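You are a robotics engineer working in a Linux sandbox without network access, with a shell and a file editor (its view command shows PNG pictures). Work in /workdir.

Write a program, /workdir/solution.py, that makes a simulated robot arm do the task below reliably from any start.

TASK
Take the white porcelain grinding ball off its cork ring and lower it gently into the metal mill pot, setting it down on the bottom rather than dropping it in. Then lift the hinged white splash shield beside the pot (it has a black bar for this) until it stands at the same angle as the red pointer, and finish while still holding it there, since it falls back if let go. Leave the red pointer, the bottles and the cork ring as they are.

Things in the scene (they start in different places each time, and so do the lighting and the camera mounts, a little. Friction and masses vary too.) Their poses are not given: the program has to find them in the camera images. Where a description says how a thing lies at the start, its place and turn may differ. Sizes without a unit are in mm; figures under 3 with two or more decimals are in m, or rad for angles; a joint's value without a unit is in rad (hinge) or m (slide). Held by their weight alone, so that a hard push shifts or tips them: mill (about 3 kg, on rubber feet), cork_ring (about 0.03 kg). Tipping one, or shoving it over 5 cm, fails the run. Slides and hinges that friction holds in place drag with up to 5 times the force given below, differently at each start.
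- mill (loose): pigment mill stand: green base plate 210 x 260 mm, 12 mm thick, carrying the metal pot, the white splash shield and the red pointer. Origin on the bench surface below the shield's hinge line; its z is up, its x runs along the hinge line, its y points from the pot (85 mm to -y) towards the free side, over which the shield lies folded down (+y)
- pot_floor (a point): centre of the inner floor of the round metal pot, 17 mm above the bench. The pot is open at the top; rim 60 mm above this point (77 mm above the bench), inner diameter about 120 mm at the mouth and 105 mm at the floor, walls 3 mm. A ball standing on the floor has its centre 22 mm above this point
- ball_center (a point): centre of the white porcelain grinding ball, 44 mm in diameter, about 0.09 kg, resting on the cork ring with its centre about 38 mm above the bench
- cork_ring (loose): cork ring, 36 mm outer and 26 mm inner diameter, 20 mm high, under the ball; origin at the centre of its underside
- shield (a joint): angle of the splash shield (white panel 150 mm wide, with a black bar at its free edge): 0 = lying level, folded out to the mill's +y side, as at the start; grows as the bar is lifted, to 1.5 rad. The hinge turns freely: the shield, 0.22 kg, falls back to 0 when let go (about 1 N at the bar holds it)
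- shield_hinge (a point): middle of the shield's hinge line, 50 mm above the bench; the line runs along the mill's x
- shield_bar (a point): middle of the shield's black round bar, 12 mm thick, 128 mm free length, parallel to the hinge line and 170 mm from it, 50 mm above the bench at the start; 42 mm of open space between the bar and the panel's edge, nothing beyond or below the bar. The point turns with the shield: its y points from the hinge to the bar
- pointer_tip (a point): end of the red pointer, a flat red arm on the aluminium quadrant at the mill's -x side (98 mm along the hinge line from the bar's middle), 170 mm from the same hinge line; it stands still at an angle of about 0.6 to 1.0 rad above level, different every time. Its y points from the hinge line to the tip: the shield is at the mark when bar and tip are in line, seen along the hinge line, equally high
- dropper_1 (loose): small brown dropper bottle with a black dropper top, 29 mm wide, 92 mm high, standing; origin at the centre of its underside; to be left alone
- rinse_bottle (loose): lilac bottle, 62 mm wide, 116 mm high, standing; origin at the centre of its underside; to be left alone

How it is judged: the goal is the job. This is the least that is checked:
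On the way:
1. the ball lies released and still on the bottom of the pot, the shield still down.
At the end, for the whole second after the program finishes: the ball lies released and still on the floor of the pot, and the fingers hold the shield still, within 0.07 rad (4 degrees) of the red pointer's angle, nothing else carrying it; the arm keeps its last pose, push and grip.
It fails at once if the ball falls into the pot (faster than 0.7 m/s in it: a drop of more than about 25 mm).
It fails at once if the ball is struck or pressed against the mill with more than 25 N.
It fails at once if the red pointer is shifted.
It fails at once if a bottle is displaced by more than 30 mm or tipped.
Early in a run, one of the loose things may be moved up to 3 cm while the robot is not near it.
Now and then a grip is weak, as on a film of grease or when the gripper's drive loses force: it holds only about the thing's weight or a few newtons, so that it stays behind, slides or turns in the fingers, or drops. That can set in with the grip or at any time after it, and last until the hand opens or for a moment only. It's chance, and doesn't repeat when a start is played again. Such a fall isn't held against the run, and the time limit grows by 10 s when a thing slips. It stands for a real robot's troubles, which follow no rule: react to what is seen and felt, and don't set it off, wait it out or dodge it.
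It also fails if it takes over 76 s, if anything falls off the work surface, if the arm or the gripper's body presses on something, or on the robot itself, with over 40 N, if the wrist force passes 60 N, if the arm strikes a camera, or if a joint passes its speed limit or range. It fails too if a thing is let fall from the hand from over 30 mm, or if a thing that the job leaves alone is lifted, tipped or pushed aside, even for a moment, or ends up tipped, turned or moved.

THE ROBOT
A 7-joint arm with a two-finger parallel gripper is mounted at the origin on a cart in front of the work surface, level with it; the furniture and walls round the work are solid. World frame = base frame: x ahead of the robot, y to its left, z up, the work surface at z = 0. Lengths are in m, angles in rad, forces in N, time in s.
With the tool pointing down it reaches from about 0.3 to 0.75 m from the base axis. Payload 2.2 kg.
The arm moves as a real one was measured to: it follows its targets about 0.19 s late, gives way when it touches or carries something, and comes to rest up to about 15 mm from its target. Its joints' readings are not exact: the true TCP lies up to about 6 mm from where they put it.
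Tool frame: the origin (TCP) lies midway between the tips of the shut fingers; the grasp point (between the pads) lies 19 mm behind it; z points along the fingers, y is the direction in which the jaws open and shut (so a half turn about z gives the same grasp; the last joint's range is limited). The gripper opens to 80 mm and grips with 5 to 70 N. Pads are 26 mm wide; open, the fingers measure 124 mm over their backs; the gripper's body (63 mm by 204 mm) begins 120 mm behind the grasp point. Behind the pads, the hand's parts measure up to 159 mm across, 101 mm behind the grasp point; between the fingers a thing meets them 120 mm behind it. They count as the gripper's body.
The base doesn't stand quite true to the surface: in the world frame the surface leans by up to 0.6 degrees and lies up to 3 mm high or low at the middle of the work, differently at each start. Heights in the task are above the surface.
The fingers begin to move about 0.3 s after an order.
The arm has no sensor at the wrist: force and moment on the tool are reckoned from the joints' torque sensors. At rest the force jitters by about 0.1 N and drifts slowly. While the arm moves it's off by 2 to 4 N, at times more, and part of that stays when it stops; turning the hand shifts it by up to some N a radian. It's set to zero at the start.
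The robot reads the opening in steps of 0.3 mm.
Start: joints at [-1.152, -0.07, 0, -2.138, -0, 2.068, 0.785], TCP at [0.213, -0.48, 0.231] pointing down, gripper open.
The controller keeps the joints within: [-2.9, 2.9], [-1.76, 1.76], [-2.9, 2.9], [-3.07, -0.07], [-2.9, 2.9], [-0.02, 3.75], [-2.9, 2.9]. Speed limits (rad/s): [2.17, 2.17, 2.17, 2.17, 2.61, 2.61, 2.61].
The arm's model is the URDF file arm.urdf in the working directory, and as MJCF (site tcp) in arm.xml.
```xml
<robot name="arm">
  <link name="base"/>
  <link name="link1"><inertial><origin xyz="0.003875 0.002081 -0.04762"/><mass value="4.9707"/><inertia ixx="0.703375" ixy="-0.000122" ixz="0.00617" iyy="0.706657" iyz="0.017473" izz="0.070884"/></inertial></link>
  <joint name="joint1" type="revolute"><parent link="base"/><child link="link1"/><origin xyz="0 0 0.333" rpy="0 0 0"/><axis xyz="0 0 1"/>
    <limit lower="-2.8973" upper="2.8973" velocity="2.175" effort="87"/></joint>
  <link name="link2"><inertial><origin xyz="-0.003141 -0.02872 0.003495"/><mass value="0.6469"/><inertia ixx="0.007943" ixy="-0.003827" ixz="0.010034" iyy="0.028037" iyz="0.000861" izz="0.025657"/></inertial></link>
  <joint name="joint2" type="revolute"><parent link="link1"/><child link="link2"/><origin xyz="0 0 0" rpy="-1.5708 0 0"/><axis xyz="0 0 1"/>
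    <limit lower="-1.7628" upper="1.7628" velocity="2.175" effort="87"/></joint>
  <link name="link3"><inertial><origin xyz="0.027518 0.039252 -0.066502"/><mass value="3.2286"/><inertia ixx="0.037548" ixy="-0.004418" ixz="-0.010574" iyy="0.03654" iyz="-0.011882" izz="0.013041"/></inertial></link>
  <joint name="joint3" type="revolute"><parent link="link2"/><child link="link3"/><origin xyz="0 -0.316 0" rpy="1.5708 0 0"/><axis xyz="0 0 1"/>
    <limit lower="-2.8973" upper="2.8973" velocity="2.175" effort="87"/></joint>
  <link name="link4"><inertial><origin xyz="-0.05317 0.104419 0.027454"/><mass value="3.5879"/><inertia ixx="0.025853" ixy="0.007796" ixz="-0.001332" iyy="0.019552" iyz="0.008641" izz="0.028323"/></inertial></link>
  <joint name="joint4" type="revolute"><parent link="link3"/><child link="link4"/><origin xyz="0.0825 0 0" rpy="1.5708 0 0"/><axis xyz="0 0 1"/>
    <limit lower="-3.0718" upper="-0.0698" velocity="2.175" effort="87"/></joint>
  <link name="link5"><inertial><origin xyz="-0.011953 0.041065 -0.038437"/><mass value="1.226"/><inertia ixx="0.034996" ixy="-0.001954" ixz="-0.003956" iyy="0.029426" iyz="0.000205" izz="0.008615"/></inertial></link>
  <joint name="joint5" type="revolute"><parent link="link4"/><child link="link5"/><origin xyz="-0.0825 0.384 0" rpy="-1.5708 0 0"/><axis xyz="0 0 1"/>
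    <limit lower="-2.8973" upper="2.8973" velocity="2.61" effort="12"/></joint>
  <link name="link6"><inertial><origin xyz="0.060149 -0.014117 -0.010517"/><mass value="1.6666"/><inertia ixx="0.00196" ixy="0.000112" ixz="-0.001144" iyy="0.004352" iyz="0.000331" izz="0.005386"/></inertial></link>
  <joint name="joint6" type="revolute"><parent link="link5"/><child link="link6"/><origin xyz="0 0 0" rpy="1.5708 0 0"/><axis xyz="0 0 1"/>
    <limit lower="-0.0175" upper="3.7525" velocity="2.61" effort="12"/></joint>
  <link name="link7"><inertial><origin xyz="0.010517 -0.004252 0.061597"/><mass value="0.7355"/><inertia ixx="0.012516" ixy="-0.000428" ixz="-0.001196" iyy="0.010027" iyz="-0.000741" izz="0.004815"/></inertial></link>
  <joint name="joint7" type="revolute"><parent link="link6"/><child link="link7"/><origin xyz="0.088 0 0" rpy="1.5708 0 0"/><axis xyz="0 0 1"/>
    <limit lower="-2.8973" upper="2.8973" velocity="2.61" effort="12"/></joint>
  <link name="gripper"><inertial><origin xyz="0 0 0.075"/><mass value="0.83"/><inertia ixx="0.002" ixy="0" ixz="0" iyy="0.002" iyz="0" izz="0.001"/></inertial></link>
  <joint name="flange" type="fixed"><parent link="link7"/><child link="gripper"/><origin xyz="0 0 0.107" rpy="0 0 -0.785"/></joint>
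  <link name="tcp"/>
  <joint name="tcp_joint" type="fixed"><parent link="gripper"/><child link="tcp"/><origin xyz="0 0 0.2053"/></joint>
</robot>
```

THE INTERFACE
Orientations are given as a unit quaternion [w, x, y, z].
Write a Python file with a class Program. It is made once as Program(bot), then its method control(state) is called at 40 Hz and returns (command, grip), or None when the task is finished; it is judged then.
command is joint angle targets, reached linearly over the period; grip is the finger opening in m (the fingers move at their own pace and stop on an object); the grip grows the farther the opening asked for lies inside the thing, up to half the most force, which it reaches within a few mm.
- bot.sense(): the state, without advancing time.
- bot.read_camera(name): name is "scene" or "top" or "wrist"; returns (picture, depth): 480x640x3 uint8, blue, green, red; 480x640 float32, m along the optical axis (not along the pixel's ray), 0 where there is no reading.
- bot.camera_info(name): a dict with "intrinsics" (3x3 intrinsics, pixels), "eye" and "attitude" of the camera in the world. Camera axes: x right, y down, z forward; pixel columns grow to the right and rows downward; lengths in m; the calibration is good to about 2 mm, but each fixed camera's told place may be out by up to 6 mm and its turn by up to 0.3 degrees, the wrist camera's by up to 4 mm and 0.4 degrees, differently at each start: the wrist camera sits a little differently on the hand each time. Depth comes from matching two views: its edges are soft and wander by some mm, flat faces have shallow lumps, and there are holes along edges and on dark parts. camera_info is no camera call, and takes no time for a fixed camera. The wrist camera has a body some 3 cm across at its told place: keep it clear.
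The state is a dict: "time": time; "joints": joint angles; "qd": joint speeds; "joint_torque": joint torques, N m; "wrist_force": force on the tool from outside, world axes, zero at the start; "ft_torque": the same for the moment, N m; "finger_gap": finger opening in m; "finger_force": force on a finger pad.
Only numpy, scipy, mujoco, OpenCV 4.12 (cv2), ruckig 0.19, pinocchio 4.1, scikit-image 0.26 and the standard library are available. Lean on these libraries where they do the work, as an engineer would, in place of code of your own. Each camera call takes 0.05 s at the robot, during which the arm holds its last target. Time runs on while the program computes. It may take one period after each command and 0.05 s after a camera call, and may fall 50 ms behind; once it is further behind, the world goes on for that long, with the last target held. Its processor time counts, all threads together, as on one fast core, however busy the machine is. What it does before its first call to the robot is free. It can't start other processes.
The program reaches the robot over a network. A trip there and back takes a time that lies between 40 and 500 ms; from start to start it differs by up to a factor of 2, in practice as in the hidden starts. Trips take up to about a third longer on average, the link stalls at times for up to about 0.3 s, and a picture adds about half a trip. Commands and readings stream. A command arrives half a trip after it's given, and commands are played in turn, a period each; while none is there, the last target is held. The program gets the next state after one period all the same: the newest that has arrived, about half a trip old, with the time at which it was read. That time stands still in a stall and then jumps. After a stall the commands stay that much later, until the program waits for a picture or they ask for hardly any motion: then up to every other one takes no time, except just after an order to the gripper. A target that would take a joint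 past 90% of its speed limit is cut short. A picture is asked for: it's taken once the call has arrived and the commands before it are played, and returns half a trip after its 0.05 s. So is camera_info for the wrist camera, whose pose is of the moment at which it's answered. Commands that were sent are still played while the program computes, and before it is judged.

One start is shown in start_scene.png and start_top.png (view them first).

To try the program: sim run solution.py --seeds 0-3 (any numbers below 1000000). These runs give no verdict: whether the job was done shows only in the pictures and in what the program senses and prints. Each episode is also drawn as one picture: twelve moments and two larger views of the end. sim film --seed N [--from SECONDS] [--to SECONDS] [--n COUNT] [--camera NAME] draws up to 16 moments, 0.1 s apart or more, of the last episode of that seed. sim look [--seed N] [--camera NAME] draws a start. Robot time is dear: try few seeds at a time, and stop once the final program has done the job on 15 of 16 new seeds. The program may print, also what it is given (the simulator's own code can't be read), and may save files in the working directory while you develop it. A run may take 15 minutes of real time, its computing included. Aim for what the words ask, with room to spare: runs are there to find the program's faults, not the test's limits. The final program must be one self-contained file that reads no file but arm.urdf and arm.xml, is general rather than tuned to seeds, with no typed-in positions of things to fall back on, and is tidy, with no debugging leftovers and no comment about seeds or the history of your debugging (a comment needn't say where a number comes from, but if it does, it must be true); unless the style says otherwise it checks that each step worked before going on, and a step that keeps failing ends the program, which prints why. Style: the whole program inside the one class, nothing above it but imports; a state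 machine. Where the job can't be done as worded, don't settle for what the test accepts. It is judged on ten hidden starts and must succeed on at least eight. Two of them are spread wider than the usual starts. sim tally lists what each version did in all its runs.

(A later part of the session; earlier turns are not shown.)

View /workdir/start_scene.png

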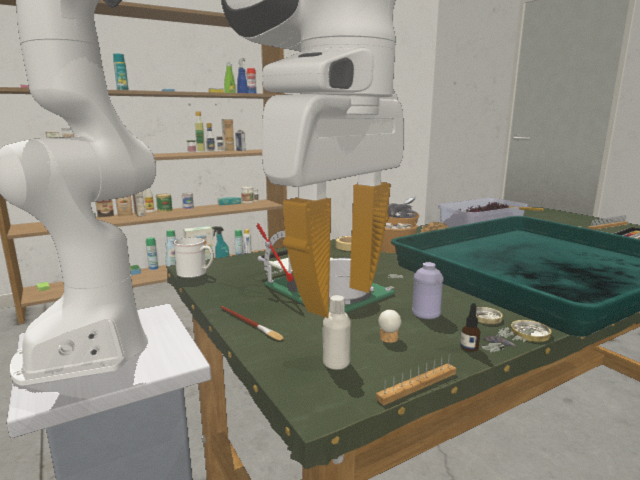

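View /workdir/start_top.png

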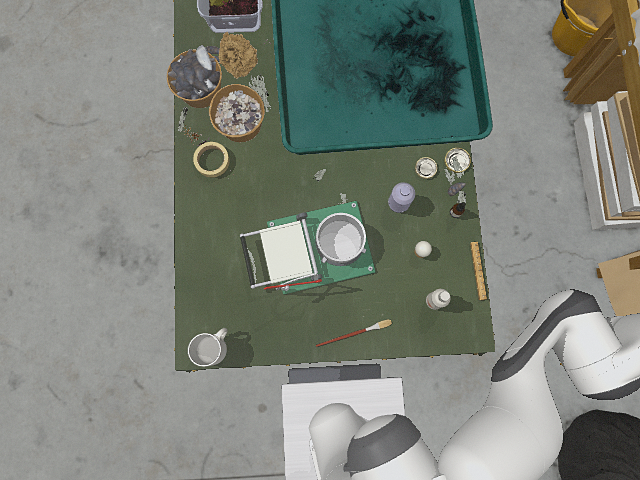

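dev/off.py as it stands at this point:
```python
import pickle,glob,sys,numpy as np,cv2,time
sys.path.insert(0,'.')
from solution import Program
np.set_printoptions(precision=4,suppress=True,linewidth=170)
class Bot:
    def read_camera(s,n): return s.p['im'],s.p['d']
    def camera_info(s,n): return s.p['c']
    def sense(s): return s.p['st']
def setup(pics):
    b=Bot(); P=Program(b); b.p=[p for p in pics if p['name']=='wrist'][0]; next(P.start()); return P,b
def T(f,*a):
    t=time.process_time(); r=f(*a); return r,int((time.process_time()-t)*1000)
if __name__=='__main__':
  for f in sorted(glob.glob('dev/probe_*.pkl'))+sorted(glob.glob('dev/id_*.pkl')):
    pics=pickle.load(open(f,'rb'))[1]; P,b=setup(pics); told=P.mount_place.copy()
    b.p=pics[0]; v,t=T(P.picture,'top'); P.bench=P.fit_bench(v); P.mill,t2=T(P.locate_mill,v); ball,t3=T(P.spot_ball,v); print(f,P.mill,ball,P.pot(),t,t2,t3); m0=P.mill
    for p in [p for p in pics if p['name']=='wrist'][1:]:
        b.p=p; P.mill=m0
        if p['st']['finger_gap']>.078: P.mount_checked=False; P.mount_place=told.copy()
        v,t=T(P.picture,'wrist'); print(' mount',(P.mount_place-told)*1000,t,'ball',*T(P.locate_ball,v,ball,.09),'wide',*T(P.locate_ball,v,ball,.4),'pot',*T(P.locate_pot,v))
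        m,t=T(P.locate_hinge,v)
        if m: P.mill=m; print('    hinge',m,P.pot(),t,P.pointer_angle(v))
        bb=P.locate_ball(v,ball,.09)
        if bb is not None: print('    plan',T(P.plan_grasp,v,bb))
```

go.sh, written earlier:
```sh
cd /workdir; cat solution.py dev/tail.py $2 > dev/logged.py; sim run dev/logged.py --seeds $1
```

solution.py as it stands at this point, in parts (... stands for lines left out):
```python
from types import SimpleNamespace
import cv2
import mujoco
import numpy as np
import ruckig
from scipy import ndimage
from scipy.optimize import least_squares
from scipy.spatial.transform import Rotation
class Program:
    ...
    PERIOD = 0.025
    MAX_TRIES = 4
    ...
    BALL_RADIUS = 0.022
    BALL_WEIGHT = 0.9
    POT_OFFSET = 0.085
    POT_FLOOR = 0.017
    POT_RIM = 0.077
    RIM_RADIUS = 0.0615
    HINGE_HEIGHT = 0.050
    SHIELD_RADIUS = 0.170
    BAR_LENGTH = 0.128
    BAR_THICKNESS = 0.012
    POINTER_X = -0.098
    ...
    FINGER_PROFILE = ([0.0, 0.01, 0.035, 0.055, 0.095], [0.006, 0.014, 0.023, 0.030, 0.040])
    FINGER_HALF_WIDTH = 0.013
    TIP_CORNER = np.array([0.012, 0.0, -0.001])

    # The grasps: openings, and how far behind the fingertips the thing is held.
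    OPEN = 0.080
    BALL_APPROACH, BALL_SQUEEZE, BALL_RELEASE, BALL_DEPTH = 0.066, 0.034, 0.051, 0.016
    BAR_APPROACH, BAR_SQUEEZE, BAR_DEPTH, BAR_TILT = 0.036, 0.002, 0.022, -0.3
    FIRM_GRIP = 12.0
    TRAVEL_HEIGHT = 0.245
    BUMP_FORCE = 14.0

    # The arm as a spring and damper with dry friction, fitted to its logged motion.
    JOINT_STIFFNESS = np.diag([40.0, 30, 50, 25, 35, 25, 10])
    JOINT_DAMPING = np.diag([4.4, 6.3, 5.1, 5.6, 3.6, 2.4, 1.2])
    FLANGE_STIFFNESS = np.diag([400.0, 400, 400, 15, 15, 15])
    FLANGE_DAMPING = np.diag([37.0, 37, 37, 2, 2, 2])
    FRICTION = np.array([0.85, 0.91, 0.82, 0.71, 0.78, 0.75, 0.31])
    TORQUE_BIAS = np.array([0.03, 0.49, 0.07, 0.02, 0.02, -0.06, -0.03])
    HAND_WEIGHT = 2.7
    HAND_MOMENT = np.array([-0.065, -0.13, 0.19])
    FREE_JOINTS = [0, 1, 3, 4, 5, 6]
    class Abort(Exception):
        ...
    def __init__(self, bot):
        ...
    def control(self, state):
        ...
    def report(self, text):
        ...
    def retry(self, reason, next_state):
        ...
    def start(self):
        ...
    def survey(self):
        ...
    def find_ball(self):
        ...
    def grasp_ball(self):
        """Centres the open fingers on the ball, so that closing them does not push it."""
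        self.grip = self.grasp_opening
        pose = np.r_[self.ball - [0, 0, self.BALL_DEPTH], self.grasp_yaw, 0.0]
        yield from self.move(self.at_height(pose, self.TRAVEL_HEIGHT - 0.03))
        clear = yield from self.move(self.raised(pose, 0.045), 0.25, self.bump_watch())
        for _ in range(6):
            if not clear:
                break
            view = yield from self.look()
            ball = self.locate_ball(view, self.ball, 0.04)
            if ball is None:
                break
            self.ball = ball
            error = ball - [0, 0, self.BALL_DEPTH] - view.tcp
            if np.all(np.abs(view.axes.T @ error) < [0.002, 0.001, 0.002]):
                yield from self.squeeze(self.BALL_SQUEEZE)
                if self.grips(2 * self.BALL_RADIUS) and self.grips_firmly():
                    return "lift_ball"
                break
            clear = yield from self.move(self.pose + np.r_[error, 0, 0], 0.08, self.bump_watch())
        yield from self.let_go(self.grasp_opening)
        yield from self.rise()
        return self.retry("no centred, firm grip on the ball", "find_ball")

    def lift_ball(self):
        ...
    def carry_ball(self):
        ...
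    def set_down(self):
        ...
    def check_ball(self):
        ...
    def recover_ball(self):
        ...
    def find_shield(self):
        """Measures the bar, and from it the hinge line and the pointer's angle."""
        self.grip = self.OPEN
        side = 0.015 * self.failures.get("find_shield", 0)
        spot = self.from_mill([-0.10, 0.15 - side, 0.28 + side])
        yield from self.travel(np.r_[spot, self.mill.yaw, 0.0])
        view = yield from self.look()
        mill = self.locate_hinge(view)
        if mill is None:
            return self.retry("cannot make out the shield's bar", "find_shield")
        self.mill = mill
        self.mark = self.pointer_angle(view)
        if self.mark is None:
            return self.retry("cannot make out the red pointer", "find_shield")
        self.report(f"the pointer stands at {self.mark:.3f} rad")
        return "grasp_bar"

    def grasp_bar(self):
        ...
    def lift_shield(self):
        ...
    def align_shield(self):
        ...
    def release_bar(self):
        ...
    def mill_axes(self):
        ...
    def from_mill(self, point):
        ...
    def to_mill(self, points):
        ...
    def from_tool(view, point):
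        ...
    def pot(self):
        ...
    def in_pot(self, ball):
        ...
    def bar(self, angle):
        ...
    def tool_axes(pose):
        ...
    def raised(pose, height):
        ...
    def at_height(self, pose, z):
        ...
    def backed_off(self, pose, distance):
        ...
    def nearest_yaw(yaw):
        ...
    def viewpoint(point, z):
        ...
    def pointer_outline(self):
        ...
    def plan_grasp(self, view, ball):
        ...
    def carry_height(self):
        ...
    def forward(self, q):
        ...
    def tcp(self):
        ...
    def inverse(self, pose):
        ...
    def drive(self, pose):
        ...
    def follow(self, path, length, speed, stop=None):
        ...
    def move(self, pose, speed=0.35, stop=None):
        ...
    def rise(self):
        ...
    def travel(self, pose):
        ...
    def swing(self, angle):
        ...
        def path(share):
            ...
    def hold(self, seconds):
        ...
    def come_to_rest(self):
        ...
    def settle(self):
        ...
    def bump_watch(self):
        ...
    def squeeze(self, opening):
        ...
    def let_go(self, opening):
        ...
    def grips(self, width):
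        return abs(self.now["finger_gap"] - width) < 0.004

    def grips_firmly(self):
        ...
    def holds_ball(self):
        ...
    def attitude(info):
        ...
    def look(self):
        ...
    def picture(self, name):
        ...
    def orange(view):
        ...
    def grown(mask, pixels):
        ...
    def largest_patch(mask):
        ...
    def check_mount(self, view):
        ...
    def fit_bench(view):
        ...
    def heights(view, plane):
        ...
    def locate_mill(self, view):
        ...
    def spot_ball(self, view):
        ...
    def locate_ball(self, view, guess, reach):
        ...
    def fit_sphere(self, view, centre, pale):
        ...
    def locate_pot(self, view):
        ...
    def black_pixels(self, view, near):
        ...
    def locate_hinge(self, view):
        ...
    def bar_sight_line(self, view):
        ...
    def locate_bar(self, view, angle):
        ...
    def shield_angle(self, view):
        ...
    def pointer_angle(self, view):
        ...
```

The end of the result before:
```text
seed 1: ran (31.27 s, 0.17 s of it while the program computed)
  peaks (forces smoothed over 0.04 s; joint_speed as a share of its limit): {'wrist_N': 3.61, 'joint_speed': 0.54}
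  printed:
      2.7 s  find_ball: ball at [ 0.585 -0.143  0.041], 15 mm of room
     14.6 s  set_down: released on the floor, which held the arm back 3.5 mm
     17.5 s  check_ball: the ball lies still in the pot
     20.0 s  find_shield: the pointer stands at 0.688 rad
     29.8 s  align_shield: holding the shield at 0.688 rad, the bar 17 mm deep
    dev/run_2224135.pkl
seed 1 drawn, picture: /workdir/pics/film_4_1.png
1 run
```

```bash
cd /workdir; cat > dev/show.py <<'E'
import pickle,sys,numpy as np,cv2
sys.path.insert(0,'.')
from solution import Program
np.set_printoptions(precision=1,suppress=True,linewidth=170,floatmode='fixed')
P=Program(None); log,pics=pickle.load(open(sys.argv[1],'rb'))
step=int(sys.argv[2]); lo,hi=map(float,sys.argv[3:5]) if len(sys.argv)>3 else (0,999)
for st,c,g,pose,state in log[::step]:
    if lo<=st['time']<=hi: p=P.forward(st['joints'])[0]; print(f"{st['time']:5.2f} {state:12s}",pose[:3]*1000,(p-pose[:3])*1000,np.array(st['wrist_force']),f"{g*1000:.0f} {st['finger_gap']*1000:.1f} {st['finger_force']:.1f}")
ims=[]
for p in pics:
    im=p['im'].copy(); cv2.putText(im,f"{p['st']['time']:.1f} {p['state']}",(5,25),0,.8,(0,255,255),2); ims.append(cv2.resize(im,(480,360)))
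    if p['name']=='wrist': print(f"{p['st']['time']:.1f}",p['state'],(P.forward(p['st']['joints'])[0]-p['pose'][:3])*1000,np.abs(p['st']['qd']).max().round(3))
while len(ims)%4: ims.append(ims[0]*0)
cv2.imwrite('m.png',np.vstack([np.hstack(ims[i:i+4]) for i in range(0,len(ims),4)]))
E
python3 dev/show.py dev/run_2224135.pkl 8
```

View /workdir/m.png

View /workdir/pics/film_4_1.png

```text
 0.00 start        [ 212.8 -478.0  229.5] [ 0.0  0.0 -0.0] [0.0 0.0 0.0] 80 80.4 0.0
 0.58 find_ball    [ 217.9 -471.9  229.8] [-8.2  0.8  2.5] [ 0.1  1.4 -0.1] 80 80.1 0.0
 0.79 find_ball    [ 246.0 -439.1  231.2] [-27.7 -27.1   0.7] [-1.4 -0.3  0.2] 80 80.1 0.0
 0.99 find_ball    [ 290.4 -387.1  233.5] [-39.5 -46.0  -2.4] [ 0.4  0.8 -0.4] 80 80.1 0.0
 1.19 find_ball    [ 335.8 -333.9  235.8] [-39.3 -47.5  -2.3] [0.5 1.2 0.6] 80 80.1 0.0
 1.39 find_ball    [ 381.3 -280.7  238.1] [-41.1 -49.3  -2.0] [1.0 0.9 1.1] 80 80.1 0.0
 1.59 find_ball    [ 426.7 -227.5  240.4] [-42.8 -51.0  -2.4] [ 1.7  2.2 -1.3] 80 80.1 0.0
 1.79 find_ball    [ 472.0 -174.5  242.7] [-46.4 -56.0  -2.7] [-0.2  3.1 -0.4] 80 80.1 0.0
 1.99 find_ball    [ 506.3 -134.5  244.5] [-36.8 -46.0  -1.9] [1.4 2.9 1.1] 80 80.1 0.0
 2.19 find_ball    [ 516.2 -122.8  245.0] [ -9.9 -14.1  -0.3] [ 3.4  4.3 -0.8] 80 80.1 0.0
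 2.39 find_ball    [ 516.3 -122.7  245.0] [0.6 0.1 0.1] [ 2.2  4.7 -0.8] 80 80.1 0.0
 2.76 grasp_ball   [ 518.0 -123.2  244.2] [-1.3  0.8  0.9] [ 1.3  4.5 -1.1] 66 80.1 0.0
 2.96 grasp_ball   [ 541.8 -130.1  233.9] [-23.1   7.1  10.4] [-0.5  4.0  0.8] 66 80.1 0.0
 3.16 grasp_ball   [ 575.5 -139.8  219.3] [-30.4   9.2  14.3] [1.9 2.0 0.0] 66 71.6 0.0
 3.35 grasp_ball   [ 585.3 -142.6  215.0] [-7.1  2.4  4.1] [ 2.3  2.5 -0.8] 66 66.2 0.0
 3.56 grasp_ball   [ 585.3 -142.6  209.6] [0.7 0.2 5.4] [ 2.8  3.7 -0.4] 66 65.9 0.0
 3.76 grasp_ball   [ 585.3 -142.6  173.5] [ 0.3  0.3 35.5] [ 1.4  4.6 -0.2] 66 65.9 0.0
 3.95 grasp_ball   [ 585.3 -142.6  123.6] [-0.3  0.5 47.6] [1.1 2.7 0.7] 66 65.9 0.0
 4.16 grasp_ball   [ 585.3 -142.6   81.0] [-0.4  0.5 36.2] [1.7 2.8 0.3] 66 65.9 0.0
 4.34 grasp_ball   [ 585.3 -142.6   70.0] [-0.3  0.5  9.0] [-0.0  3.4 -2.5] 66 65.9 0.0
 4.56 grasp_ball   [ 585.3 -142.6   70.0] [-0.0  0.5  0.0] [ 1.4  1.9 -0.6] 66 65.9 0.0
 4.92 grasp_ball   [ 585.3 -142.6   67.6] [-0.0  0.4  2.3] [ 1.3  1.8 -0.1] 66 65.9 0.0
 5.12 grasp_ball   [ 585.3 -142.5   54.2] [-0.1  0.4 13.8] [1.9 3.1 2.2] 66 65.9 0.0
 5.32 grasp_ball   [ 585.2 -142.4   38.2] [-0.5  0.4 15.6] [2.0 3.7 1.6] 66 65.9 0.0
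 5.52 grasp_ball   [ 585.2 -142.3   25.8] [-0.6  0.6 11.7] [2.3 3.1 0.7] 66 65.9 0.0
 5.72 grasp_ball   [ 585.2 -142.3   24.2] [-0.5  0.9  1.6] [ 1.0  2.3 -0.1] 66 65.9 0.0
 5.92 grasp_ball   [ 585.2 -142.3   24.2] [-0.4  0.8  1.0] [1.2 2.0 1.2] 34 65.9 0.0
 6.30 grasp_ball   [ 585.2 -142.3   24.2] [-0.4  0.8  0.9] [0.8 2.3 1.2] 34 65.9 0.0
 6.50 grasp_ball   [ 585.2 -142.3   24.2] [-0.4  0.8  0.9] [0.7 2.3 1.3] 34 64.9 0.0
 6.69 grasp_ball   [ 585.2 -142.3   24.2] [-0.4  0.8  0.9] [0.8 2.6 1.4] 34 47.8 0.0
 6.88 lift_ball    [ 585.2 -142.3   24.2] [-0.4  0.8  0.9] [0.8 2.5 1.5] 34 40.0 35.0
 7.10 lift_ball    [ 585.2 -142.3   26.9] [-0.4  0.8 -1.7] [1.0 2.3 1.4] 34 40.0 35.0
 7.30 lift_ball    [ 585.2 -142.3   31.8] [-0.5  0.9 -4.3] [ 0.7  2.4 -1.0] 34 40.0 35.0
 7.50 lift_ball    [ 585.2 -142.3   32.5] [ 0.1  0.7 -0.3] [ 0.2  3.2 -0.6] 34 40.0 35.0
 7.70 lift_ball    [ 585.2 -142.3   45.0] [  0.3   0.7 -12.2] [ 0.8  2.9 -1.2] 34 40.0 35.0
 7.90 lift_ball    [ 585.2 -142.3   73.8] [  0.6   0.6 -28.4] [ 1.7  2.4 -2.5] 34 40.0 35.0
 8.08 lift_ball    [ 585.2 -142.3  103.8] [  1.1   0.4 -30.2] [ 1.8  2.8 -1.0] 34 40.0 35.0
 8.30 lift_ball    [ 585.2 -142.3  133.1] [  1.0   0.5 -26.5] [ 2.1  1.5 -1.1] 34 40.0 35.0
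 8.49 lift_ball    [ 585.2 -142.3  147.7] [  0.9   0.5 -13.3] [2.2 1.9 0.2] 34 40.0 35.0
 8.69 carry_ball   [ 585.1 -141.5  148.2] [ 0.8 -0.3  0.7] [ 1.1  2.3 -0.5] 34 40.0 35.0
 8.89 carry_ball   [ 582.6 -122.6  148.2] [  3.0 -18.7   0.8] [ 1.4  2.2 -0.4] 34 40.0 35.0
 9.10 carry_ball   [577.5 -83.4 148.2] [  5.6 -38.0  -0.2] [ 1.1  0.4 -0.8] 34 40.0 35.0
 9.29 carry_ball   [572.3 -42.8 148.2] [  6.1 -38.7  -0.3] [2.2 5.6 0.2] 34 40.0 35.0
 9.49 carry_ball   [568.0  -9.5 148.2] [  5.1 -31.5  -0.1] [ 2.3  4.6 -1.0] 34 40.0 35.0
 9.70 carry_ball   [567.0  -2.1 148.2] [ 1.5 -5.0 -0.1] [ 1.4  7.1 -0.2] 34 40.0 35.0
 9.90 carry_ball   [567.0  -2.1 148.2] [ 0.6  0.5 -0.1] [-0.5  4.2 -1.2] 34 40.0 35.0
10.28 set_down     [568.5  -5.0 148.2] [-1.0  3.4 -0.1] [-0.2  4.0 -1.5] 34 40.0 35.0
10.47 set_down     [572.5 -12.4 148.2] [-3.6  7.5  0.4] [ 1.7  6.7 -0.5] 34 40.0 35.0
10.67 set_down     [572.7 -12.7 147.7] [-0.1 -0.2  1.7] [ 2.0  5.1 -1.3] 34 40.0 35.0
10.88 set_down     [572.7 -12.7 134.9] [-0.1 -0.4 13.8] [ 2.7  5.6 -0.3] 34 40.0 35.0
11.07 set_down     [572.7 -12.7 111.2] [-0.2 -0.4 22.9] [1.9 5.8 0.6] 34 40.0 35.0
11.28 set_down     [572.7 -12.7  87.2] [-0.4 -0.4 21.7] [ 1.1  4.4 -0.5] 34 40.0 35.0
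11.47 set_down     [572.7 -12.7  63.2] [-0.3 -0.4 22.0] [ 2.9  3.9 -0.3] 34 40.0 35.0
11.68 set_down     [572.7 -12.7  42.0] [-0.3 -0.4 19.7] [ 1.5  4.8 -1.6] 34 40.0 35.0
11.88 set_down     [572.7 -12.7  36.6] [-0.4 -0.4  4.5] [ 2.0  4.4 -1.9] 34 40.0 35.0
12.07 set_down     [572.7 -12.7  36.6] [-0.3 -0.4  0.7] [ 2.0  4.3 -0.0] 34 40.0 35.0
12.38 set_down     [572.7 -12.7  35.6] [-0.3 -0.3  1.8] [1.8 4.3 0.2] 34 40.0 35.0
12.57 set_down     [572.7 -12.7  32.6] [-0.3 -0.4  4.0] [1.6 5.0 1.2] 34 40.0 35.0
12.77 set_down     [572.7 -12.7  29.6] [-0.3 -0.4  4.3] [0.0 5.7 0.9] 34 40.0 35.0
12.97 set_down     [572.7 -12.7  26.6] [-0.4 -0.4  4.3] [ 2.0  5.2 -0.0] 34 40.0 35.0
13.18 set_down     [572.7 -12.7  23.6] [-0.4 -0.3  4.2] [0.8 4.5 0.1] 34 40.0 35.0
13.38 set_down     [572.7 -12.7  22.6] [ 0.1 -0.4  4.3] [1.2 5.6 2.8] 34 40.0 35.0
13.57 set_down     [572.7 -12.7  22.6] [ 0.2 -0.4  4.3] [1.3 5.7 2.5] 34 40.0 35.0
13.87 set_down     [572.7 -12.7  24.4] [ 0.2 -0.4  2.5] [1.5 5.9 2.4] 34 40.0 35.0
14.07 set_down     [572.7 -12.7  25.2] [ 0.0 -0.3  1.8] [1.8 5.5 1.8] 51 40.0 35.0
14.27 set_down     [572.7 -12.7  25.2] [ 0.0 -0.4  1.8] [2.1 5.5 1.6] 51 40.0 35.0
14.47 set_down     [572.7 -12.7  25.2] [ 0.0 -0.4  1.8] [1.7 5.7 1.6] 51 41.4 7.4
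14.67 set_down     [572.7 -12.7  25.6] [-0.4 -0.3  1.2] [2.0 6.3 0.9] 51 50.7 0.0
14.87 set_down     [572.7 -12.7  35.0] [-0.5 -0.3 -8.1] [1.9 6.4 0.3] 51 51.0 0.0
15.06 set_down     [572.7 -12.7  50.9] [ -0.2  -0.4 -16.3] [ 1.2  5.4 -1.5] 51 51.0 0.0
15.27 set_down     [572.7 -12.7  63.5] [  0.5  -0.4 -11.6] [ 1.0  6.4 -1.7] 51 51.0 0.0
15.47 check_ball   [572.7 -12.7  65.2] [ 0.5 -0.4 -0.7] [ 1.9  4.1 -0.1] 51 51.0 0.0
15.66 check_ball   [572.7 -12.7  76.3] [  0.3  -0.4 -10.7] [ 1.4  4.5 -1.5] 51 51.0 0.0
15.86 check_ball   [572.7 -12.7 110.7] [  0.4  -0.4 -39.8] [-0.5  5.1 -2.4] 51 51.0 0.0
16.06 check_ball   [572.7 -12.7 129.5] [  0.9  -0.4 -25.4] [ 1.8  3.7 -0.1] 51 51.0 0.0
16.27 check_ball   [572.9 -12.1 130.0] [ 0.5 -1.0  1.1] [0.6 6.5 0.5] 80 51.0 0.0
16.45 check_ball   [573.1 -11.8 130.0] [-0.2 -1.3  1.6] [ 1.5  4.5 -0.6] 80 51.0 0.0
16.89 check_ball   [573.1 -11.8 130.0] [-0.2  0.3  1.2] [0.7 5.2 0.5] 80 73.4 0.0
17.09 check_ball   [573.1 -11.8 130.0] [-0.2  0.3  1.2] [0.4 5.0 0.4] 80 79.8 0.0
17.28 check_ball   [573.1 -11.8 130.0] [-0.2  0.3  1.2] [0.6 5.5 0.9] 80 80.1 0.0
17.67 find_shield  [573.1 -11.8 138.0] [-0.3  0.3 -6.7] [0.5 5.5 0.4] 80 80.1 0.0
17.87 find_shield  [573.1 -11.8 178.9] [  0.0   0.3 -44.4] [ 1.9  5.4 -1.4] 80 80.1 0.0
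18.06 find_shield  [573.1 -11.8 227.3] [  0.8   0.3 -59.4] [ 2.5  4.4 -1.6] 80 80.1 0.0
18.26 find_shield  [573.1 -11.8 244.7] [  1.2   0.3 -23.0] [2.7 4.7 0.4] 80 80.1 0.0
18.47 find_shield  [571.9 -10.3 245.3] [ 1.7 -1.2  0.8] [0.5 4.6 0.3] 80 80.1 0.0
18.67 find_shield  [554.6  11.8 249.5] [ 18.4 -23.0  -3.4] [ 2.3  3.9 -0.6] 80 80.1 0.0
18.87 find_shield  [516.2  60.9 259.0] [ 43.8 -55.3 -11.0] [ 2.5  3.4 -0.4] 80 80.1 0.0
19.07 find_shield  [473.5 115.4 269.4] [ 50.1 -61.8 -11.8] [1.1 4.1 0.1] 80 80.1 0.0
19.27 find_shield  [434.9 164.8 278.9] [ 45.3 -55.6  -9.7] [ 1.7  5.2 -1.2] 80 80.1 0.0
19.45 find_shield  [417.0 187.6 283.3] [ 25.6 -31.4  -5.3] [1.0 4.6 0.5] 80 80.1 0.0
19.65 find_shield  [415.7 189.3 283.6] [ 3.1 -3.6 -0.4] [-0.0  6.5  0.9] 80 80.1 0.0
20.03 grasp_bar    [415.8 189.4 283.6] [-0.1 -0.3 -0.0] [ 0.9  3.7 -0.7] 36 80.1 0.0
20.23 grasp_bar    [425.2 199.9 278.7] [ -9.5 -10.7   4.8] [ 0.4  3.5 -1.2] 36 80.1 0.0
20.43 grasp_bar    [457.5 235.5 262.1] [-31.3 -35.8  16.7] [ 1.0  2.5 -0.2] 36 78.0 0.0
20.62 grasp_bar    [494.5 276.2 243.2] [-36.3 -43.3  21.0] [0.4 4.0 0.1] 36 60.9 0.0
20.83 grasp_bar    [511.0 294.4 234.7] [-11.2 -17.1   9.6] [ 1.6  7.2 -1.4] 36 39.5 0.0
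21.03 grasp_bar    [511.9 295.3 233.8] [ 1.1 -0.8  1.6] [ 1.5  6.4 -1.0] 36 36.0 0.0
21.23 grasp_bar    [513.1 289.8 215.7] [-0.6  5.1 19.1] [1.7 4.7 0.9] 36 36.0 0.0
21.43 grasp_bar    [516.0 276.2 170.8] [-2.9 13.0 44.2] [1.2 5.8 1.3] 36 36.0 0.0
21.63 grasp_bar    [519.0 261.8 123.1] [-3.1 12.7 43.9] [ 0.6  6.3 -0.2] 36 36.0 0.0
21.83 grasp_bar    [521.3 250.9  87.3] [-2.3  9.2 31.9] [1.6 7.3 1.1] 36 36.0 0.0
22.03 grasp_bar    [521.6 249.1  81.3] [-0.6  0.5  3.6] [ 2.3  5.7 -2.1] 36 36.0 0.0
22.23 grasp_bar    [521.9 248.0  77.6] [-0.4  0.5  3.8] [1.8 5.9 0.5] 36 36.0 0.0
22.43 grasp_bar    [522.9 242.9  60.9] [-1.4  4.3 17.3] [0.4 6.7 0.7] 36 36.0 0.0
22.63 grasp_bar    [524.1 237.3  42.3] [-1.7  4.6 18.6] [ 1.1  6.3 -0.2] 36 36.0 0.0
22.83 grasp_bar    [524.7 234.7  33.8] [-1.0  1.5  8.1] [ 2.3  5.3 -0.6] 36 36.0 0.0
23.03 grasp_bar    [524.7 234.7  33.6] [-0.5 -0.8  0.8] [0.3 7.0 0.6] 36 36.0 0.0
23.40 grasp_bar    [524.7 235.2  33.4] [-0.4 -1.2  1.0] [0.7 7.1 1.0] 36 36.0 0.0
23.60 grasp_bar    [524.8 236.7  32.8] [-0.4 -2.1  1.5] [0.9 7.0 0.8] 36 36.0 0.0
23.80 grasp_bar    [524.8 236.7  32.8] [-0.5 -0.5  1.4] [1.7 6.1 0.0] 36 36.0 0.0
24.16 grasp_bar    [524.8 236.7  32.8] [-0.5 -0.5  1.4] [1.7 5.9 0.0] 2 36.0 0.0
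24.37 grasp_bar    [524.8 236.7  32.8] [-0.5 -0.5  1.4] [1.9 6.1 0.0] 2 36.0 0.0
24.57 grasp_bar    [524.8 236.7  32.8] [-0.5 -0.5  1.4] [ 1.7  6.0 -0.0] 2 22.7 0.0
24.77 grasp_bar    [524.8 236.7  32.8] [-0.3 -1.0  1.4] [-0.6  5.2  3.2] 2 8.5 35.0
24.97 lift_shield  [524.8 236.7  34.1] [-0.3 -1.0  0.1] [-0.7  5.3  3.0] 2 8.5 35.0
25.16 lift_shield  [524.9 236.2  45.1] [ -0.5  -0.6 -10.4] [ 2.3  6.2 -1.3] 2 8.5 35.0
25.36 lift_shield  [525.2 234.7  59.1] [ -0.7   0.7 -16.1] [ 2.6  6.4 -4.5] 2 8.5 35.0
25.57 lift_shield  [525.8 232.0  72.8] [ -1.0   2.3 -16.8] [ 1.7  6.2 -3.6] 2 8.5 35.0
25.75 lift_shield  [526.5 228.2  86.2] [ -1.3   4.1 -18.4] [ 2.8  5.8 -3.6] 2 8.5 35.0
25.97 lift_shield  [527.6 223.4  99.3] [ -1.6   5.4 -17.1] [ 3.5  5.6 -3.6] 2 8.5 35.0
26.17 lift_shield  [528.8 217.5 112.0] [ -1.9   7.2 -16.8] [ 0.1  7.8 -3.6] 2 8.5 35.0
26.36 lift_shield  [530.2 210.6 124.1] [ -2.3   9.4 -17.0] [ 1.6  7.6 -4.0] 2 8.5 35.0
26.57 lift_shield  [531.9 202.9 135.4] [ -2.6  11.0 -15.6] [ 1.2  7.8 -3.2] 2 8.5 35.0
26.76 lift_shield  [532.7 198.9 140.6] [-2.1  8.4 -9.5] [ 0.6  6.4 -2.3] 2 8.5 35.0
26.96 align_shield [532.7 198.8 140.7] [-1.3  4.7 -4.1] [ 1.0  7.3 -3.9] 2 8.5 35.0
27.37 align_shield [532.8 198.4 141.3] [-1.5  5.2 -4.7] [ 1.6  7.7 -4.2] 2 8.5 35.0
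27.56 align_shield [533.7 194.1 146.3] [-2.2  9.0 -9.1] [ 0.3  8.6 -3.9] 2 8.5 35.0
27.77 align_shield [534.0 192.7 148.0] [-1.7  6.5 -5.2] [ 0.8  8.2 -1.7] 2 8.5 35.0
27.97 align_shield [534.0 192.7 148.0] [-1.5  5.4 -3.8] [ 1.6  9.1 -2.6] 2 8.5 35.0
28.34 align_shield [534.3 191.2 149.5] [-1.8  6.8 -5.4] [ 1.7  8.9 -2.6] 2 8.5 35.0
28.54 align_shield [534.5 190.4 150.5] [-1.6  6.3 -4.5] [ 0.2  8.2 -2.8] 2 8.5 35.0
28.74 align_shield [534.5 190.4 150.5] [-1.5  5.5 -3.6] [ 1.2  8.5 -3.3] 2 8.5 35.0
29.10 align_shield [534.5 190.4 150.5] [-1.5  5.5 -3.6] [ 1.2  8.5 -3.5] 2 8.5 35.0
29.29 align_shield [534.5 190.4 150.5] [-1.5  5.5 -3.6] [ 1.2  8.4 -3.4] 2 8.5 35.0
29.48 align_shield [534.5 190.4 150.5] [-1.5  5.5 -3.6] [ 1.2  8.5 -3.3] 2 8.5 35.0
2.7 find_ball [0.5 0.3 0.1] 0.001
4.8 grasp_ball [-0.0  0.5  0.0] 0.002
6.1 grasp_ball [-0.4  0.8  0.9] 0.001
10.1 carry_ball [ 0.6  0.5 -0.1] 0.001
16.8 check_ball [-0.2  0.3  1.2] 0.001
17.5 check_ball [-0.2  0.3  1.2] 0.002
20.0 find_shield [ 0.0 -0.2 -0.1] 0.001
23.3 grasp_bar [-0.4 -0.7  0.8] 0.001
24.0 grasp_bar [-0.5 -0.5  1.4] 0.001
27.3 align_shield [-1.4  4.7 -4.1] 0.001
28.2 align_shield [-1.5  5.4 -3.8] 0.001
28.9 align_shield [-1.5  5.5 -3.6] 0.001
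29.8 align_shield [-1.5  5.5 -3.6] 0.002
```

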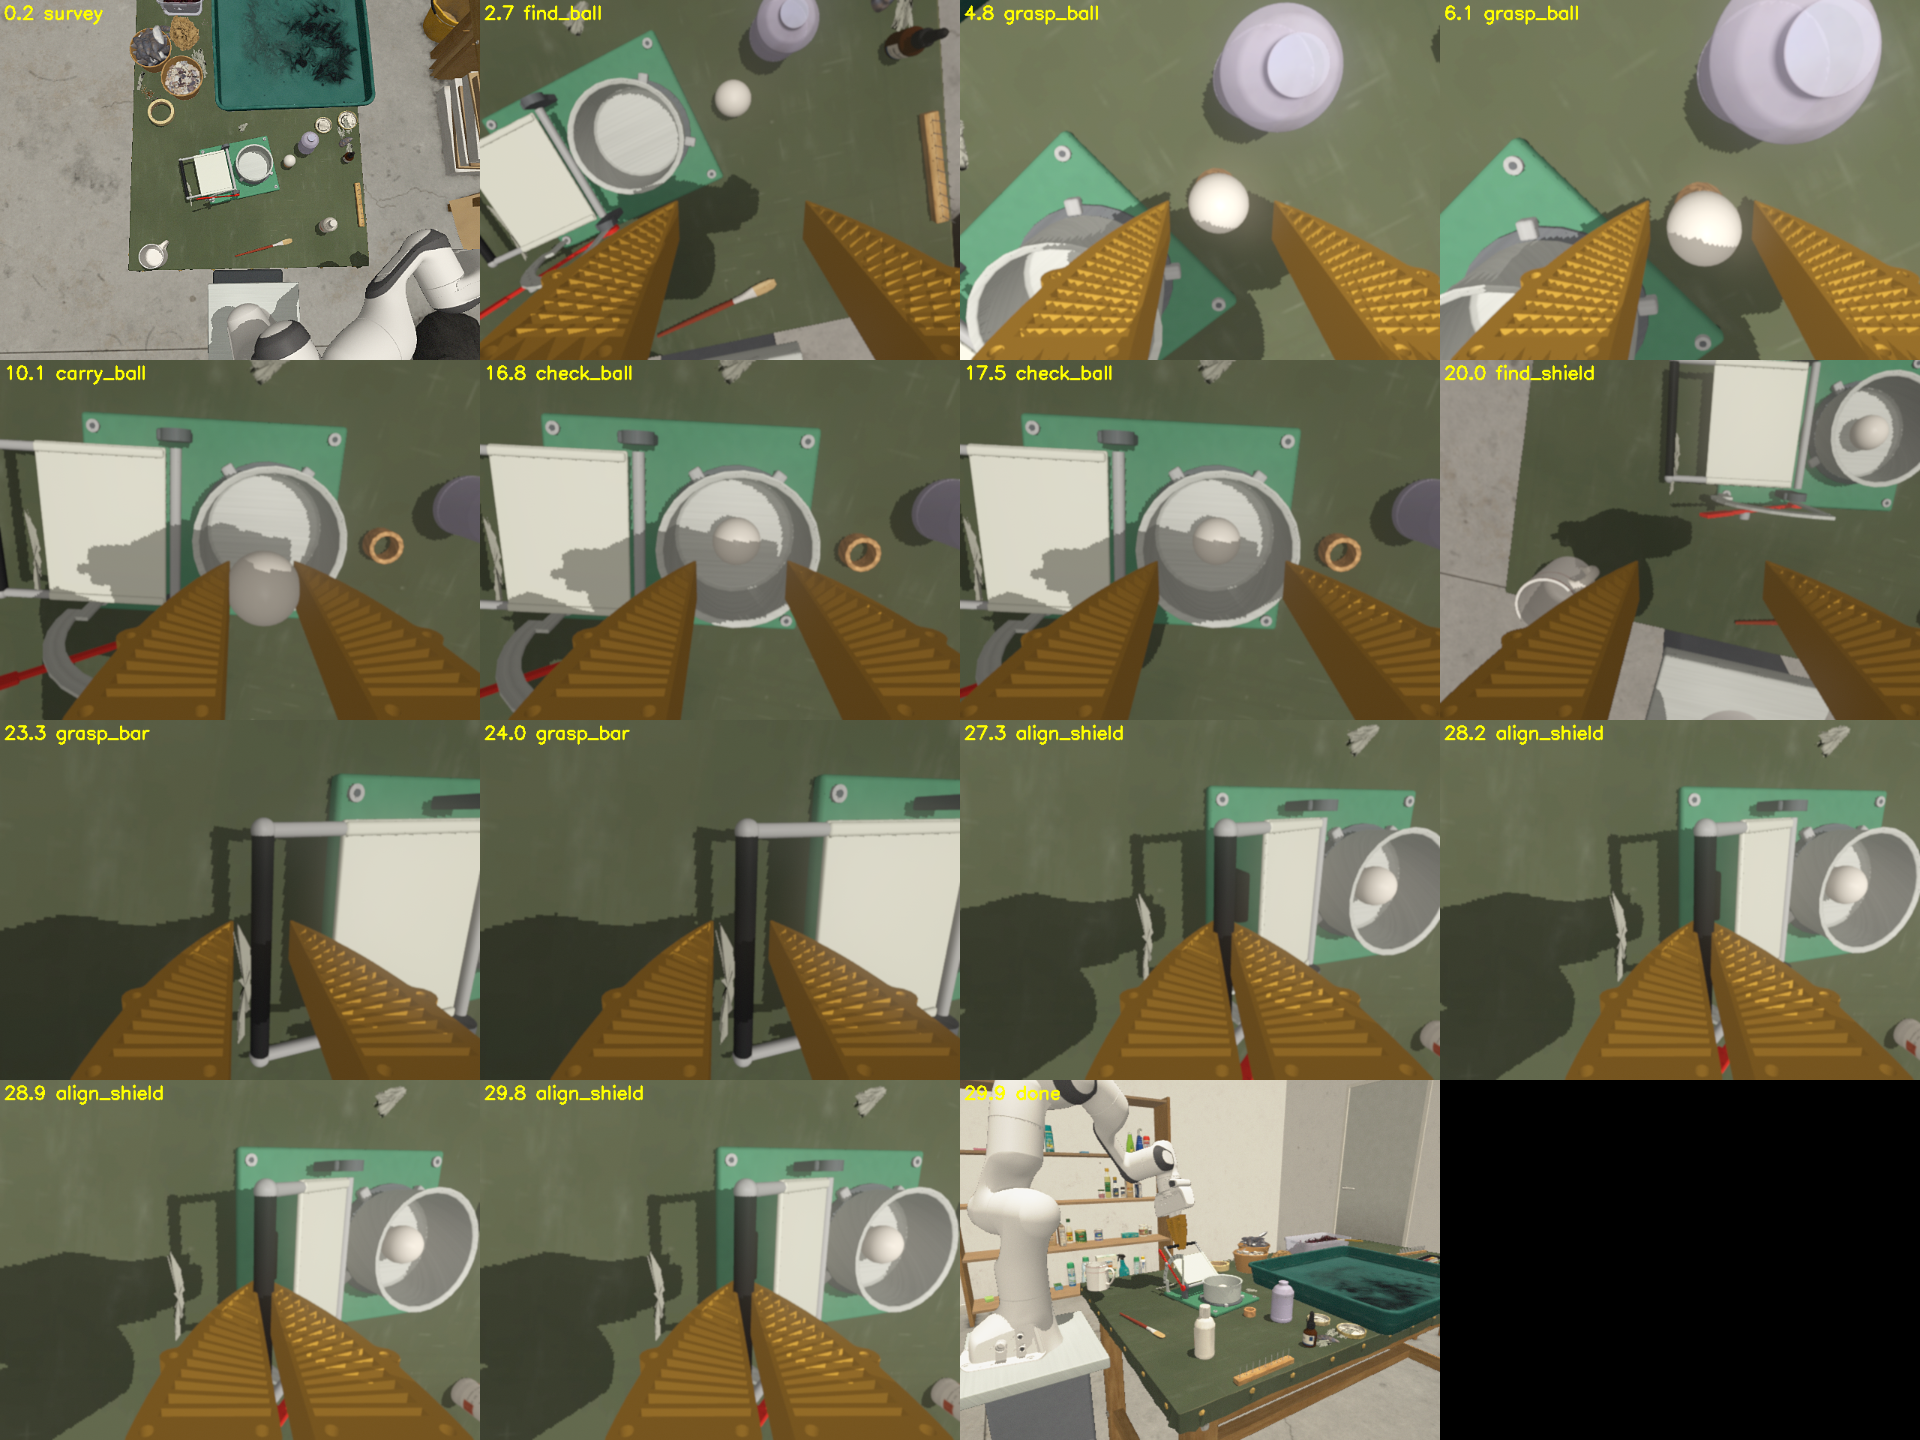

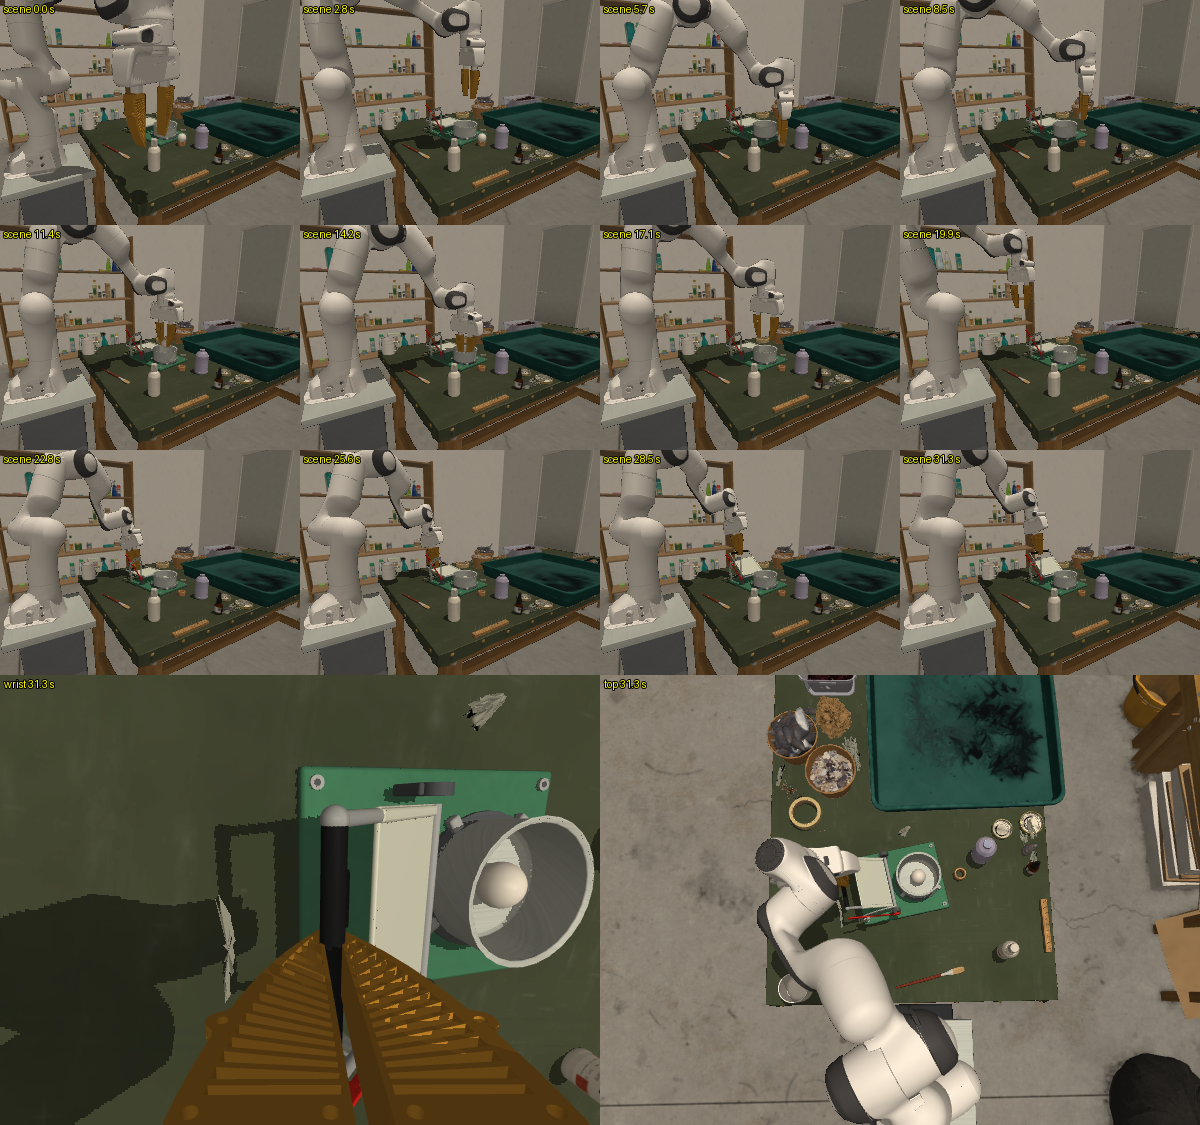

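```bash
cd /workdir; python3 - <<'E'
s=open('solution.py').read()
s=s.replace("""        return abs(self.now["finger_gap"] - width) < 0.004""","""        \"\"\"Whether the opening fits a thing this wide; the pads give by about 4 mm.\"\"\"
        return width - 0.007 < self.now["finger_gap"] < width + 0.002""")
s=s.replace("[-0.10, 0.15 - side, 0.28 + side]","[-0.08, 0.15 - side, 0.29 + side]")
s=s.replace("0.036, 0.002, 0.022, -0.3","0.036, 0.002, 0.025, -0.3")
s=s.replace("""            ball = self.locate_ball(view, self.ball, 0.04)
            if ball is None:
                break
""","""            ball = self.locate_ball(view, self.ball, 0.04)
            if ball is None or np.linalg.norm(ball - self.ball) > 0.01:
                break
""")
open('solution.py','w').write(s)
E
cat > dev/chk.py <<'E'
"""Offline cross-checks of logged runs, by other means than the program's own."""
import pickle,sys,numpy as np,cv2
sys.path.insert(0,'.'); sys.path.insert(0,'dev')
from solution import Program,SimpleNamespace
from off import Bot
np.set_printoptions(precision=1,suppress=True,linewidth=170)
def view(P,p):
    P.bot.p=p; P.mount_checked=True; P.mount_place,P.mount_turn,P.wrist_intrinsics=p['mount']
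    if p['mill']: P.mill=SimpleNamespace(origin=p['mill'][0].copy(),yaw=p['mill'][1])
    return P.picture(p['name'])
if __name__=='__main__':
 rows=[]
 for f in sys.argv[1:]:
  log,pics=pickle.load(open(f,'rb')); P=Program(Bot()); by=lambda s:[p for p in pics if p['state']==s]
  print(f,'mount',(pics[1]['mount'][0]-[.0769,-.0172,-.1846])*1000, 'pics',len(pics))
  try:
    p=by('grasp_ball'); v=view(P,p[0]); b0=P.locate_ball(v,v.tcp-[0,0,.03],.04); v=view(P,p[-1]); b=P.locate_ball(v,v.tcp+[0,0,.016],.04)
    print('  ball in tool',v.axes.T@(b-v.tcp)*1000,'height',(b[2]-P.fit_bench(v)@np.r_[b[:2],1])*1000,'b-b0',(b-b0)*1000)
    for p in by('carry_ball')+by('check_ball')[-1:]:
        v=view(P,p); h=P.heights(v,P.fit_bench(v)); m=v.valid&(np.linalg.norm(v.points[...,:2]-b0[:2],axis=2)<.04)&(abs(h-.019)<.003)&(v.hsv[...,0]<20)&(v.hsv[...,1]>70)
        if m.sum()>100: c,r=cv2.minEnclosingCircle((v.points[m][:,:2]*1000).astype('f4')); print('  ring - ball start',c-b0[:2]*1000,round(r,1)); break
    v=view(P,by('check_ball')[-1]); print('  ball - floor',(P.locate_ball(v,P.pot()+[0,0,.022],.07)-P.locate_pot(v))*1000)
    v=view(P,by('find_shield')[-1]); P.mill=P.locate_hinge(v); mark=P.pointer_angle(v); pl=P.fit_bench(v); vs=v
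    lean=lambda pl:np.arctan(pl[:2]@P.mill_axes()[:2,1])
    H,S,V=cv2.split(v.hsv); red=((H<7)|(H>173))&(S>150)&(V>35)
    L=P.to_mill(v.points[red&v.valid])-[0,0,.05]; L=L[(abs(L[:,0]+.098)<.012)&(L[:,2]>.01)]
    rr=np.hypot(L[:,1],L[:,2]); d=cv2.fitLine(L[:,1:].astype('f4'),cv2.DIST_HUBER,.001,1e-5,1e-4).ravel()
    near=P.grown(red&v.valid&(abs(P.to_mill(v.points)[...,0]+.098)<.012)&(v.points[...,2]>.1),8)
    R=v.rays[red&near]@P.mill_axes(); be=np.sort(np.arctan2(R[:,2],R[:,1]))[-2]; s=np.array([np.cos(be),np.sin(be)]); e=P.to_mill(v.eye)[1:]-[0,.05]
    y,z=e+s*(-e@s-np.sqrt((e@s)**2-e@e+.17**2))
    print(f'  pointer: used {mark:.3f} line {np.arctan(d[1]/d[0])-lean(pl):.3f} tip-corner {np.arctan2(z,y):.3f} rmax {np.percentile(rr,99)*1000:.0f} x {np.median(L[:,0])*1000:.0f} n {len(L)} lean {lean(pl):.3f}')
    p=by('align_shield')[-1]; v=view(P,p); a=P.shield_angle(v); L=P.to_mill(v.points[v.valid])-[0,0,.05]
    r=L[:,1]*np.cos(a)+L[:,2]*np.sin(a); n=-L[:,1]*np.sin(a)+L[:,2]*np.cos(a); m=(r>.03)&(r<.11)&(abs(n)<.012)&(abs(L[:,0])<.06)
    print(f'  shield: used {a:.3f} panel plane {a+np.arctan(np.polyfit(r[m],n[m],1)[0])-lean(P.fit_bench(v)):.3f} n {m.sum()} offset {np.median(n[m])*1000:.1f}')
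    rows.append(np.hstack([cv2.resize(x,(480,360)) for x in (pics[1]['im'],vs.image,v.image,cv2.resize(pics[-1]['im'][170:380,200:480],(640,480),interpolation=cv2.INTER_CUBIC))]))
  except Exception as e: print('  ERR',repr(e))
 cv2.imwrite('m.png',np.vstack(rows))
E
bash dev/go.sh 2-6
```

```text
seed 2: ran (31.92 s, 0.38 s of it while the program computed)
  peaks (forces smoothed over 0.04 s; joint_speed as a share of its limit): {'wrist_N': 5.14, 'joint_speed': 0.64}
  printed:
      2.6 s  find_ball: ball at [ 0.558 -0.272  0.038], 19 mm of room
     15.1 s  set_down: released on the floor, which held the arm back 3.5 mm
     18.2 s  check_ball: the ball lies still in the pot
     20.7 s  find_shield: the pointer stands at 0.753 rad
     30.4 s  align_shield: holding the shield at 0.751 rad, the bar 20 mm deep
    dev/run_2225084.pkl
seed 3: ran (29.41 s, 0.28 s of it while the program computed)
  peaks (forces smoothed over 0.04 s; joint_speed as a share of its limit): {'wrist_N': 3.32, 'joint_speed': 0.61}
  printed:
      2.3 s  find_ball: ball at [ 0.407 -0.16   0.036], 22 mm of room
     13.7 s  set_down: released on the floor, which held the arm back 3.5 mm
     16.7 s  check_ball: the ball lies still in the pot
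     19.2 s  find_shield: the pointer stands at 0.893 rad
     27.9 s  align_shield: holding the shield at 0.892 rad, the bar 23 mm deep
    dev/run_2225072.pkl
seed 4: ran (28.68 s, 0.33 s of it while the program computed)
  peaks (forces smoothed over 0.04 s; joint_speed as a share of its limit): {'wrist_N': 3.64, 'joint_speed': 0.63}
  printed:
      2.4 s  find_ball: ball at [ 0.493 -0.148  0.042], 24 mm of room
     13.7 s  set_down: released on the floor, which held the arm back 4.4 mm
     16.6 s  check_ball: the ball lies still in the pot
     19.0 s  find_shield: the pointer stands at 0.677 rad
     27.2 s  align_shield: holding the shield at 0.676 rad, the bar 23 mm deep
    dev/run_2225074.pkl
seed 5: ran (29.37 s, 0.33 s of it while the program computed)
  peaks (forces smoothed over 0.04 s; joint_speed as a share of its limit): {'wrist_N': 3.93, 'joint_speed': 0.61}
  printed:
      2.6 s  find_ball: ball at [ 0.492 -0.17   0.037], 12 mm of room
     13.7 s  set_down: released on the floor, which held the arm back 4.6 mm
     16.6 s  check_ball: the ball lies still in the pot
     19.1 s  find_shield: the pointer stands at 0.880 rad
     27.9 s  align_shield: holding the shield at 0.885 rad, the bar 22 mm deep
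    dev/run_2225072.pkl
seed 6: ran (31.64 s, 0.38 s of it while the program computed)
  peaks (forces smoothed over 0.04 s; joint_speed as a share of its limit): {'wrist_N': 3.95, 'joint_speed': 0.6}
  printed:
      2.6 s  find_ball: ball at [ 0.586 -0.226  0.044], 16 mm of room
     14.1 s  set_down: released on the floor, which held the arm back 3.1 mm
     17.1 s  check_ball: the ball lies still in the pot
     19.6 s  find_shield: the pointer stands at 0.948 rad
     30.1 s  align_shield: holding the shield at 0.946 rad, the bar 21 mm deep
    dev/run_2225467.pkl
seed 2 drawn, picture: /workdir/pics/film_9_2.png
seed 3 drawn, picture: /workdir/pics/film_9_3.png
seed 4 drawn, picture: /workdir/pics/film_9_4.png
seed 5 drawn, picture: /workdir/pics/film_9_5.png
seed 6 drawn, picture: /workdir/pics/film_9_6.png
5 run
```

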